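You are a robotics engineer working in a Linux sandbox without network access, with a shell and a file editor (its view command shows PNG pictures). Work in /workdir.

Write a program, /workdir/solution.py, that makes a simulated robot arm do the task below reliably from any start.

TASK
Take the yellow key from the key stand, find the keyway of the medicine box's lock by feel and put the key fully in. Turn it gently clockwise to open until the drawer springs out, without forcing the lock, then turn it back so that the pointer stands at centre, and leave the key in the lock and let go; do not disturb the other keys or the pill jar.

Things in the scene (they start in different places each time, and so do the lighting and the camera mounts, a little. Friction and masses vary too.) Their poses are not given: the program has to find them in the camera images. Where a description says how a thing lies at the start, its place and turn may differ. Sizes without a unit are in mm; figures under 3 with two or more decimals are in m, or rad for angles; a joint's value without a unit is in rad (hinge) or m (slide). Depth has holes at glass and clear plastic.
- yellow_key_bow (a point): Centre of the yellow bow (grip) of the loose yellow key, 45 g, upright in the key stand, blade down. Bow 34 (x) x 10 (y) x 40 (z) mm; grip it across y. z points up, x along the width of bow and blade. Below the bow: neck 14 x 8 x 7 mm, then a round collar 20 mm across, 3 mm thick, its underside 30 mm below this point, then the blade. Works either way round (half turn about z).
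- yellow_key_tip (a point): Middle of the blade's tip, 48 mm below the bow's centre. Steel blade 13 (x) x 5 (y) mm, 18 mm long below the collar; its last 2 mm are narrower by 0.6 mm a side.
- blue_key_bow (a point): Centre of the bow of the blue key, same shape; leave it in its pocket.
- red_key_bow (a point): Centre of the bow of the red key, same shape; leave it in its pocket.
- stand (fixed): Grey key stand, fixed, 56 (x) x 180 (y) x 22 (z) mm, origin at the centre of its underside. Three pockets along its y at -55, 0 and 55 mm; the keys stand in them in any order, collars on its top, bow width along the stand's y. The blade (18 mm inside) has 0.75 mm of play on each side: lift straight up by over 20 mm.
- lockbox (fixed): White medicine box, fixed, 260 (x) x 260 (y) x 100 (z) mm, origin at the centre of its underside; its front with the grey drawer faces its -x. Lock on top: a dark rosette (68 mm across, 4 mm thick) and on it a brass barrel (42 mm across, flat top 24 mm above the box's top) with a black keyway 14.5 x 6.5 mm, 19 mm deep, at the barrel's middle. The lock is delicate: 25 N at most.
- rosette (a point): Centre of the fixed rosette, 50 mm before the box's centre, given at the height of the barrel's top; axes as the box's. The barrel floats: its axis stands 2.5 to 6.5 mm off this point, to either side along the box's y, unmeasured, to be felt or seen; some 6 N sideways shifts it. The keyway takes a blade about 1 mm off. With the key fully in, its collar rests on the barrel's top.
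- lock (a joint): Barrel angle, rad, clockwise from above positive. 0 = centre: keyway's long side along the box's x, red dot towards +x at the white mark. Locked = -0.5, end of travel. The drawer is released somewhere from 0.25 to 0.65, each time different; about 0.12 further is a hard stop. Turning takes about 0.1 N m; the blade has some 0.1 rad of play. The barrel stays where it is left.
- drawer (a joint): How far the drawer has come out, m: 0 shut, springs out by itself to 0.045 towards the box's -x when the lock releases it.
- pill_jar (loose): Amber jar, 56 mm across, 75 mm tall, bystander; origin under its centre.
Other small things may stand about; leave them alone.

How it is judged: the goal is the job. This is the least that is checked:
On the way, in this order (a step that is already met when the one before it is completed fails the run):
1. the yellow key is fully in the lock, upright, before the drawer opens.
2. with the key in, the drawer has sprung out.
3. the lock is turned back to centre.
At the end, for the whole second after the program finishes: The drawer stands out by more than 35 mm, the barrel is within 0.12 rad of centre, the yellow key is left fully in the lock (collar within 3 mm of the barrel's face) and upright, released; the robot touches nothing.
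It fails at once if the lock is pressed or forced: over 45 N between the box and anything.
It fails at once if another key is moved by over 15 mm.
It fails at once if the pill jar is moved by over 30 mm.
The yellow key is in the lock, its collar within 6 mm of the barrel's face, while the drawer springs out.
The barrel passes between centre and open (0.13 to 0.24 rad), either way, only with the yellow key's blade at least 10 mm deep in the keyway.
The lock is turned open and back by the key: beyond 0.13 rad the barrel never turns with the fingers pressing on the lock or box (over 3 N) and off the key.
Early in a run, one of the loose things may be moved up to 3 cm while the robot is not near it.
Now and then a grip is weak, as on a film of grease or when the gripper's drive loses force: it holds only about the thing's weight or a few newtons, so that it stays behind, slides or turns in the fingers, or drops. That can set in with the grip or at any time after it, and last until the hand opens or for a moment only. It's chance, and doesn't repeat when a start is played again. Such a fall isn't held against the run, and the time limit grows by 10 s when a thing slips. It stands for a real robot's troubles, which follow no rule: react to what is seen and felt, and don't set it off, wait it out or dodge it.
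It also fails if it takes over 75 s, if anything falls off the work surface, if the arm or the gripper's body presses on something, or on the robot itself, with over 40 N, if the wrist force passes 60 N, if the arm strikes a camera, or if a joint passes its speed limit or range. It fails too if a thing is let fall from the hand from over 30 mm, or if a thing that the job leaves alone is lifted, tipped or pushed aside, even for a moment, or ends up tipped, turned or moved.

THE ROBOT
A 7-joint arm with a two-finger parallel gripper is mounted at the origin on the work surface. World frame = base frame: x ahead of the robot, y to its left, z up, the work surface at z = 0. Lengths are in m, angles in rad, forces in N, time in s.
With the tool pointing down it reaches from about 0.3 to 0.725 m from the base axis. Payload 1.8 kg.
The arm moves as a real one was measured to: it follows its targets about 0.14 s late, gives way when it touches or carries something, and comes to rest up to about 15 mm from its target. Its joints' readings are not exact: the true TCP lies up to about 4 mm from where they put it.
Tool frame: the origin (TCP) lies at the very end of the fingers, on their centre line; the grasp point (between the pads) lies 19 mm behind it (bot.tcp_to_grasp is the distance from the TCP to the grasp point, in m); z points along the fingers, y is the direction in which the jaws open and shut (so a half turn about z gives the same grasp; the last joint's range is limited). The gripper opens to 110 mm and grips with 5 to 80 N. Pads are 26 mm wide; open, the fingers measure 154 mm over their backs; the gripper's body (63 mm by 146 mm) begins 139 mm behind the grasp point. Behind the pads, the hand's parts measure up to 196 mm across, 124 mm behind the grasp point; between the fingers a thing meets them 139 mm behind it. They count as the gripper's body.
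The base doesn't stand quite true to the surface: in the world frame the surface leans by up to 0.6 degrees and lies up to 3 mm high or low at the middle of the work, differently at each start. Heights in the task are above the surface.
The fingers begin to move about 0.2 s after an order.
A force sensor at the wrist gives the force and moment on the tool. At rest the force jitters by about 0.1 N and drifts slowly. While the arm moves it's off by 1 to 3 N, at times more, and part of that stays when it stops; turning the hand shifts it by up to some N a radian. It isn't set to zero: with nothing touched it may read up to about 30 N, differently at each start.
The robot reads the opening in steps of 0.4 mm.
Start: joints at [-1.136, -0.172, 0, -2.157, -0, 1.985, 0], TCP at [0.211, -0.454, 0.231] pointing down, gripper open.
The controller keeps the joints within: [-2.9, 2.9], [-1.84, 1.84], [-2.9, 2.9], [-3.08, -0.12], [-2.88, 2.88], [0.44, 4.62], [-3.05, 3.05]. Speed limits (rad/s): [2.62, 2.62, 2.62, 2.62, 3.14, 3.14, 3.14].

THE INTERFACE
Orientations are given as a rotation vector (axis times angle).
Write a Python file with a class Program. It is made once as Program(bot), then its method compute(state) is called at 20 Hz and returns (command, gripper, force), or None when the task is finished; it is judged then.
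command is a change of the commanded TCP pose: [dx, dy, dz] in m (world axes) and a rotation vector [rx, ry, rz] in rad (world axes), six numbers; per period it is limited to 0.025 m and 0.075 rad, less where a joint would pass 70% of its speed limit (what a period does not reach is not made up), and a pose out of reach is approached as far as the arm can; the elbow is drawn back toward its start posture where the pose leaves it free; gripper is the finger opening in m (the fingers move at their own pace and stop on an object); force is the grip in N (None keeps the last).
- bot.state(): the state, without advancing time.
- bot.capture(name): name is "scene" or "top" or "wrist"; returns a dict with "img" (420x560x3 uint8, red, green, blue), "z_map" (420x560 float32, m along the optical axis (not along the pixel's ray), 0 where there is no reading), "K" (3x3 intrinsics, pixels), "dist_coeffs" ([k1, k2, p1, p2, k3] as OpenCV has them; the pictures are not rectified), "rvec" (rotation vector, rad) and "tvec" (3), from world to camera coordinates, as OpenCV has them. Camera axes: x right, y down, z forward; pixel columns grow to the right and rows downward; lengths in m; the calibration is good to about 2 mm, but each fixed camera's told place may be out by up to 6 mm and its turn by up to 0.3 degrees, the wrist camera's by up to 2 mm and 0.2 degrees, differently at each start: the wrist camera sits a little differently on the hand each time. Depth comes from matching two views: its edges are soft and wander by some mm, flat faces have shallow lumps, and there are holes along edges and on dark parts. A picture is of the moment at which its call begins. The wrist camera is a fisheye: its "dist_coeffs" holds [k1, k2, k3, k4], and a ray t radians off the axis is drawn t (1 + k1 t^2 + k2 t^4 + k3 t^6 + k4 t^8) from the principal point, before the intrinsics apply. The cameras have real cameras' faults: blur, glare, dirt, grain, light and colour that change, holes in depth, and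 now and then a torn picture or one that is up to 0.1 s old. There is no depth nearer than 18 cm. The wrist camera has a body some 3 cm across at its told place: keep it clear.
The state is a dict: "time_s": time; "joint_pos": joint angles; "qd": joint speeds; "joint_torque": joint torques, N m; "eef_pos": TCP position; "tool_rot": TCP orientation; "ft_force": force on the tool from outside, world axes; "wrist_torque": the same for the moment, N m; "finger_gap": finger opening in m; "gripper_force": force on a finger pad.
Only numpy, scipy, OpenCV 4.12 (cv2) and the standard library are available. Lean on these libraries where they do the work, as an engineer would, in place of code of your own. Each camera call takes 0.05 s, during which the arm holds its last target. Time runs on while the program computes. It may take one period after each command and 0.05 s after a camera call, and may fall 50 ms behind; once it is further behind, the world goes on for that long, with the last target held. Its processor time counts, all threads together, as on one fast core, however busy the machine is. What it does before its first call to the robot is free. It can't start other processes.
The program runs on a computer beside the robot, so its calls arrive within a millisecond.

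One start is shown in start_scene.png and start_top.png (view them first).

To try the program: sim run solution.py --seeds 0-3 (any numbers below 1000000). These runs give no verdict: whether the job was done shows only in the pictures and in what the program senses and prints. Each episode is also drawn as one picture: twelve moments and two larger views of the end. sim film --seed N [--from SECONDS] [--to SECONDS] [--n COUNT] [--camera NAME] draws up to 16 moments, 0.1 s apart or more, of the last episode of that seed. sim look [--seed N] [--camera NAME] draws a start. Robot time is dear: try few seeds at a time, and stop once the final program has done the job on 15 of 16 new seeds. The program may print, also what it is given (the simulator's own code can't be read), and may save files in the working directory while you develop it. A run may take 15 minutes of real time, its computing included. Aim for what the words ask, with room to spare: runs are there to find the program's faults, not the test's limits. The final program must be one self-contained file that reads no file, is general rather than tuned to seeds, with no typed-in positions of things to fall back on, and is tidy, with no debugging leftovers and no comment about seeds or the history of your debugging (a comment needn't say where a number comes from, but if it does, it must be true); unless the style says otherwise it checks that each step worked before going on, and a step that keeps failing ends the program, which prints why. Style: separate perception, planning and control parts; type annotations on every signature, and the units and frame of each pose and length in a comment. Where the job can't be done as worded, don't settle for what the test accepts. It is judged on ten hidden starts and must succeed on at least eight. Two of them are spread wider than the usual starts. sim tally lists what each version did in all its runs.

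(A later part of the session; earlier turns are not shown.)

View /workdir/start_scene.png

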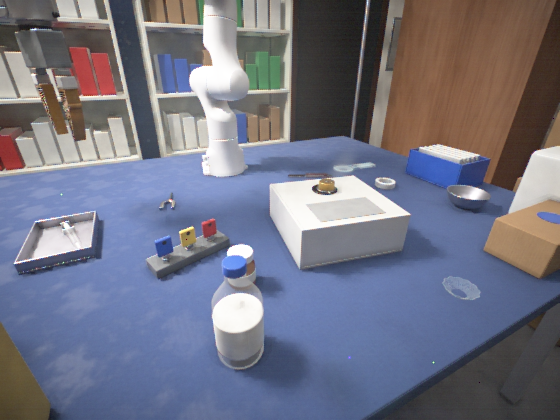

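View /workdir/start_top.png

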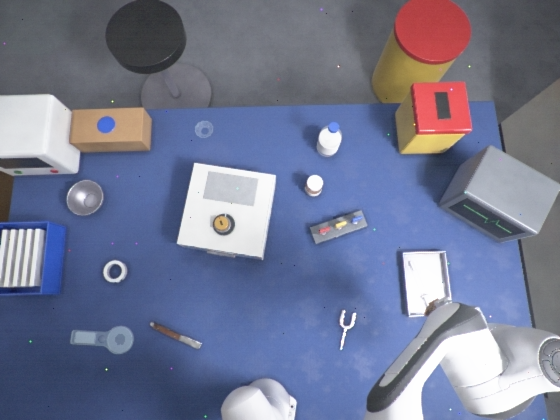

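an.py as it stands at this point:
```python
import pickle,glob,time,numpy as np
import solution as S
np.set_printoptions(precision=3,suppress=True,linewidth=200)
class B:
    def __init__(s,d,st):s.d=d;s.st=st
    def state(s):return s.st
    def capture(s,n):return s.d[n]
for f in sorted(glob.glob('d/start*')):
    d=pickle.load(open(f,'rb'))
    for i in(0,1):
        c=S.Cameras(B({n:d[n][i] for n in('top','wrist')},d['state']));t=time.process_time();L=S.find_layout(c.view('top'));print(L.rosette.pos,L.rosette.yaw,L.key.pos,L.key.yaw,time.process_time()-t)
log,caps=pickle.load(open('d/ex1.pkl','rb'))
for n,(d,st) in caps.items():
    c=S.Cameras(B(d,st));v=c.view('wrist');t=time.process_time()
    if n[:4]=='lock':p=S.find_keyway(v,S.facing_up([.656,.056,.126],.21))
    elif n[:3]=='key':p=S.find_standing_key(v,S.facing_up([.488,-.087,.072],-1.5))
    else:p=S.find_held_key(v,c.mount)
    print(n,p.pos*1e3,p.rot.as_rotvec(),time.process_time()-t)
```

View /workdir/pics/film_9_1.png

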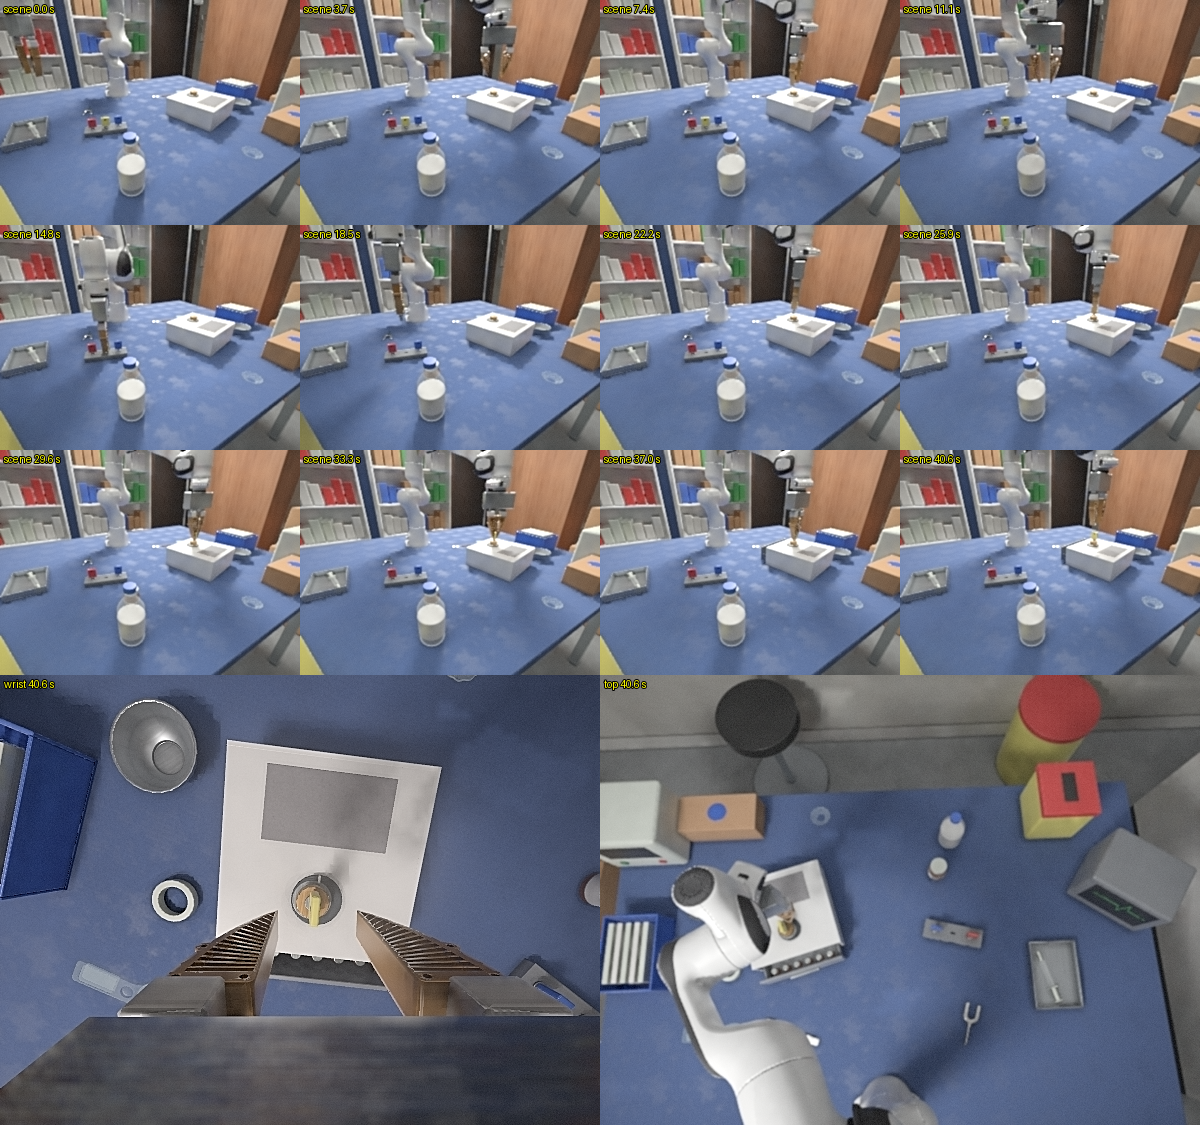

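```bash
cd /workdir; rm d/r8597132331.pkl; cat > an.py <<'E'
import pickle,numpy as np,solution as S
from scipy.spatial.transform import Rotation as R
np.set_printoptions(precision=2,suppress=True,linewidth=200)
log,caps=pickle.load(open('d/r8539836988.pkl','rb'))
a=S.Arm(log[0])
for i,l in enumerate(log):
    a.sense(l);a.goal=S.Pose(l['goal'],R.from_rotvec(l['grot']));a.integrating=not(13.4<l['time_s']<14.7);a.command()
    if i%10==0 and l['time_s']<23.2:print('%.2f'%l['time_s'],a._integral*1e3,(l['cmd']-l['goal'])*1e3,(l['goal']-l['eef_pos'])*1e3,l['joint_pos'])
E
python3 an.py
```

```text
0.05 [0. 0. 0. 0. 0. 0. 0.] [0.46 4.16 0.12] [ 0.41  0.69 -0.04] [-1.14 -0.17  0.   -2.16 -0.    1.99  0.  ]
1.20 [  3.91 -10.71   5.04 -10.28   1.77   2.6    8.67] [ 6.02 10.14  0.72] [16.87 38.03  1.86] [-1.11 -0.21  0.04 -2.21  0.01  1.99  0.06]
1.70 [  3.9  -24.71   3.18 -24.28   2.65   8.39   7.74] [-2.58 10.29 -0.89] [26.77 51.18 -2.3 ] [-0.96 -0.4   0.19 -2.4   0.08  2.    0.28]
2.20 [  2.65 -19.88   0.94 -17.5    3.91   6.45   4.5 ] [ 6.21  4.93 -0.41] [34.6  49.05 -2.52] [-0.75 -0.46  0.38 -2.45  0.17  2.02  0.59]
2.70 [-3.78 -5.88  2.27 -3.5   0.99  0.86  2.52] [ 2.76 -1.86  0.63] [22.04 26.14 -2.01] [-0.58 -0.31  0.52 -2.33  0.16  2.06  0.89]
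3.20 [-6.55  4.03  2.27  3.57 -2.36  1.16  2.91] [ 2.92 -3.49 -7.24] [ -0.01   2.67 -20.37] [-0.49 -0.2   0.5  -2.26  0.11  2.08  0.99]
3.70 [-4.77 -1.89  4.94  0.92 -4.85  1.72  6.82] [-0.04 -3.17  3.63] [0.76 0.7  1.55] [-0.4  -0.14  0.43 -2.3   0.07  2.17  1.02]
4.60 [-3.49 -5.29  4.54 -0.81 -2.89  1.6   1.67] [-3.22 -4.3   2.67] [-1.23  1.11 -0.5 ] [-0.32 -0.14  0.35 -2.3   0.06  2.17  1.01]
5.10 [ -0.63  -9.04   3.06  -3.99  -4.01   2.   -12.33] [-5.84 -4.74  4.23] [-2.21  0.84  0.59] [-0.23 -0.14  0.27 -2.31  0.05  2.17  0.58]
5.60 [  0.54 -17.17   2.68  -9.71  -5.45   2.47 -20.51] [-3.78  1.54  4.29] [-1.63  0.65  0.1 ] [-0.14 -0.15  0.19 -2.33  0.04  2.18  0.  ]
6.10 [ -0.63 -19.66   2.75 -11.78  -4.73   2.84 -11.33] [-4.01 -3.7   4.86] [-0.43 -0.62  0.11] [-0.09 -0.16  0.14 -2.33  0.03  2.18 -0.22]
7.04 [ -1.23 -25.72   3.41  -6.26  -4.43  -5.6   -1.53] [-2.43  2.01 15.34] [-0.37  0.45 19.04] [-0.07 -0.18  0.12 -2.31  0.03  2.13 -0.23]
7.54 [ -3.63 -17.1    2.68  -7.5   -4.35  -5.51   7.29] [ 1.45 -6.95  2.76] [  3.13 -16.95  -1.4 ] [-0.06 -0.21  0.09 -2.27  0.02  2.07 -0.19]
8.04 [-9.08 -3.28 -1.22  5.35 -3.99 -7.92 17.56] [  2.59 -10.75   2.66] [  6.19 -32.04  -0.98] [-0.12 -0.17  0.01 -2.23  0.    2.07  0.07]
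8.54 [ -9.8    6.73  -1.25  15.67  -3.23 -11.24  25.23] [ 4.44 -6.23  2.2 ] [  7.24 -37.06  -0.37] [-0.23 -0.06 -0.07 -2.11 -0.    2.05  0.48]
9.04 [ -8.9   13.79   0.07  24.     3.39 -12.98  23.32] [ 6.46 -4.78  1.85] [  6.49 -29.28   0.42] [-0.33  0.11 -0.14 -1.91  0.01  2.01  0.91]
9.54 [ -7.94  10.19   2.56  21.71   6.1  -12.8   14.82] [ 5.38 -1.48  3.36] [  1.65 -10.01   1.07] [-0.4   0.25 -0.17 -1.72  0.04  1.96  1.2 ]
10.04 [-7.59  7.54  4.01 12.23  7.37 -5.92  9.3 ] [ 3.77 -0.2  -5.53] [ -2.95  -0.34 -32.26] [-0.42  0.29 -0.16 -1.7   0.05  1.99  1.26]
10.54 [-7.84 -4.01  3.56  2.57  7.3  -4.57  7.3 ] [ 1.8  -3.13  9.57] [ 1.9  -1.16  0.56] [-0.45  0.36 -0.13 -1.81  0.05  2.15  1.26]
11.25 [-7.4  -7.78  3.16 -3.14  5.11 -0.83  5.88] [-2.23 -3.24 -2.79] [ -3.79   0.37 -16.09] [-0.46  0.36 -0.12 -1.81  0.05  2.17  1.26]
11.75 [-6.72 -5.16  2.43 -4.94  1.2   1.44  4.5 ] [-0.75 -1.32 -0.38] [ -1.84  -0.04 -11.14] [-0.48  0.41 -0.1  -1.89  0.05  2.3   1.28]
12.25 [-6.34 -8.17  1.89 -3.25 -0.64 -1.19  3.95] [-2.73 -5.42  0.23] [-0.43 -0.41 -1.86] [-0.5   0.43 -0.09 -1.9   0.05  2.33  1.29]
12.75 [-6.31 -6.32  1.78 -4.5  -1.01  1.63  3.75] [-0.36 -2.13 -0.59] [-0.35 -0.13 -0.91] [-0.51  0.43 -0.08 -1.91  0.04  2.33  1.29]
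13.25 [-6.19 -5.21  1.59 -5.47 -1.48  3.83  3.83] [ 0.33 -0.94 -0.47] [-0.19 -0.18 -0.52] [-0.52  0.43 -0.07 -1.91  0.04  2.33  1.3 ]
13.75 [-6.25 -4.97  1.63 -5.72 -1.47  4.36  3.6 ] [-0.55 -0.85 -0.01] [-0.01  0.02 -0.41] [-0.52  0.43 -0.06 -1.91  0.03  2.33  1.3 ]
14.40 [-6.25 -4.97  1.63 -5.72 -1.47  4.36  3.6 ] [-5.1   2.72  6.45] [-0.43  0.38 18.85] [-0.53  0.42 -0.05 -1.9   0.03  2.32  1.3 ]
14.90 [-6.2  -9.72  1.51 -4.18 -1.71 -1.89  3.59] [-3.63 -3.67 11.95] [ 0.28 -0.17 34.63] [-0.53  0.37 -0.05 -1.88  0.02  2.25  1.31]
15.40 [ -6.06 -17.03   1.21  -7.98  -2.38  -4.67   3.73] [-1.31 -4.08  3.78] [ 0.99 -0.88 18.92] [-0.53  0.25 -0.05 -1.78  0.01  2.03  1.31]
15.90 [ -5.51 -14.34   2.69 -12.65  -3.54  -0.26  -2.56] [-9.    1.11  5.11] [-2.73 16.29  4.17] [-0.54  0.23 -0.03 -1.75  0.01  1.98  1.28]
16.40 [ -3.26 -28.34   6.23 -26.65  -6.69   9.29 -15.67] [-8.17  2.99  6.94] [-8.   33.61 -1.36] [-0.52  0.11  0.05 -1.9  -0.    2.01  0.99]
16.90 [ -3.81 -36.01   5.72 -37.07  -3.42  13.13 -26.52] [-9.01  6.64  3.87] [-3.75 36.6  -0.08] [-0.43 -0.06  0.11 -2.11  0.    2.06  0.55]
17.40 [ -4.22 -31.07   4.37 -28.51   1.6    9.88 -29.77] [-7.55  3.98  3.99] [-1.57 30.55  0.6 ] [-0.28 -0.17  0.15 -2.24  0.03  2.08  0.11]
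17.90 [ -5.64 -23.18   3.49 -17.99   4.61   7.41 -23.95] [-5.09  2.62  5.14] [-0.45 13.91  0.43] [-0.15 -0.21  0.16 -2.28  0.04  2.08 -0.18]
18.40 [ -6.83 -18.51   2.96 -17.18   7.14   8.77 -17.81] [-0.92 -1.54 -4.2 ] [ -0.19   2.49 -19.14] [-0.11 -0.21  0.16 -2.3   0.04  2.11 -0.24]
19.05 [ -6.29 -16.16   5.5   -8.34   3.97   4.29 -10.43] [ 5.32 -2.37  2.59] [-0.14 -0.01 -5.01] [-0.09 -0.17  0.14 -2.34  0.03  2.18 -0.24]
19.55 [ -6.7  -10.12   7.48  -6.08   0.22   5.04  -0.3 ] [ 4.15 -2.34  1.75] [ 0.28 -0.04 -0.71] [-0.07 -0.16  0.12 -2.34  0.03  2.18 -0.23]
20.05 [-6.84 -7.43  8.49 -4.1  -2.08  5.32  4.24] [ 5.01 -2.17  1.54] [ 0.49 -0.01 -0.16] [-0.05 -0.16  0.1  -2.34  0.02  2.18 -0.23]
20.55 [-6.89 -5.25  9.1  -2.15 -3.42  5.71  6.83] [5.34 0.82 1.7 ] [ 0.54 -0.04 -0.05] [-0.04 -0.16  0.09 -2.34  0.02  2.18 -0.22]
21.05 [-6.98 -3.57  9.47 -0.58 -4.47  5.46  8.46] [ 1.99 -1.72 -0.22] [-0.42 -0.11 -1.27] [-0.02 -0.15  0.08 -2.34  0.02  2.19 -0.22]
21.55 [-7.02 -3.57  9.7  -1.14 -5.21  4.52  9.45] [-0.78 -1.83 -0.08] [-0.62 -0.09 -1.52] [-0.01 -0.15  0.07 -2.34  0.01  2.2  -0.22]
22.05 [-7.05 -3.98  9.91 -2.04 -5.87  4.13 10.39] [ 1.83 -2.4  -2.  ] [-0.62 -0.05 -2.37] [-0.01 -0.14  0.06 -2.35  0.01  2.21 -0.22]
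22.55 [-7.08 -5.39 10.03 -2.45 -6.31  2.59 11.09] [ 1.58 -0.16 -1.6 ] [-0.28 -0.07 -2.39] [ 0.   -0.13  0.05 -2.36  0.01  2.23 -0.21]
23.05 [-7.16 -5.85 10.14 -3.08 -6.99  2.56 11.84] [ 1.32 -1.8  -2.78] [-0.18 -0.06 -2.93] [ 0.01 -0.12  0.05 -2.36  0.01  2.24 -0.21]
```

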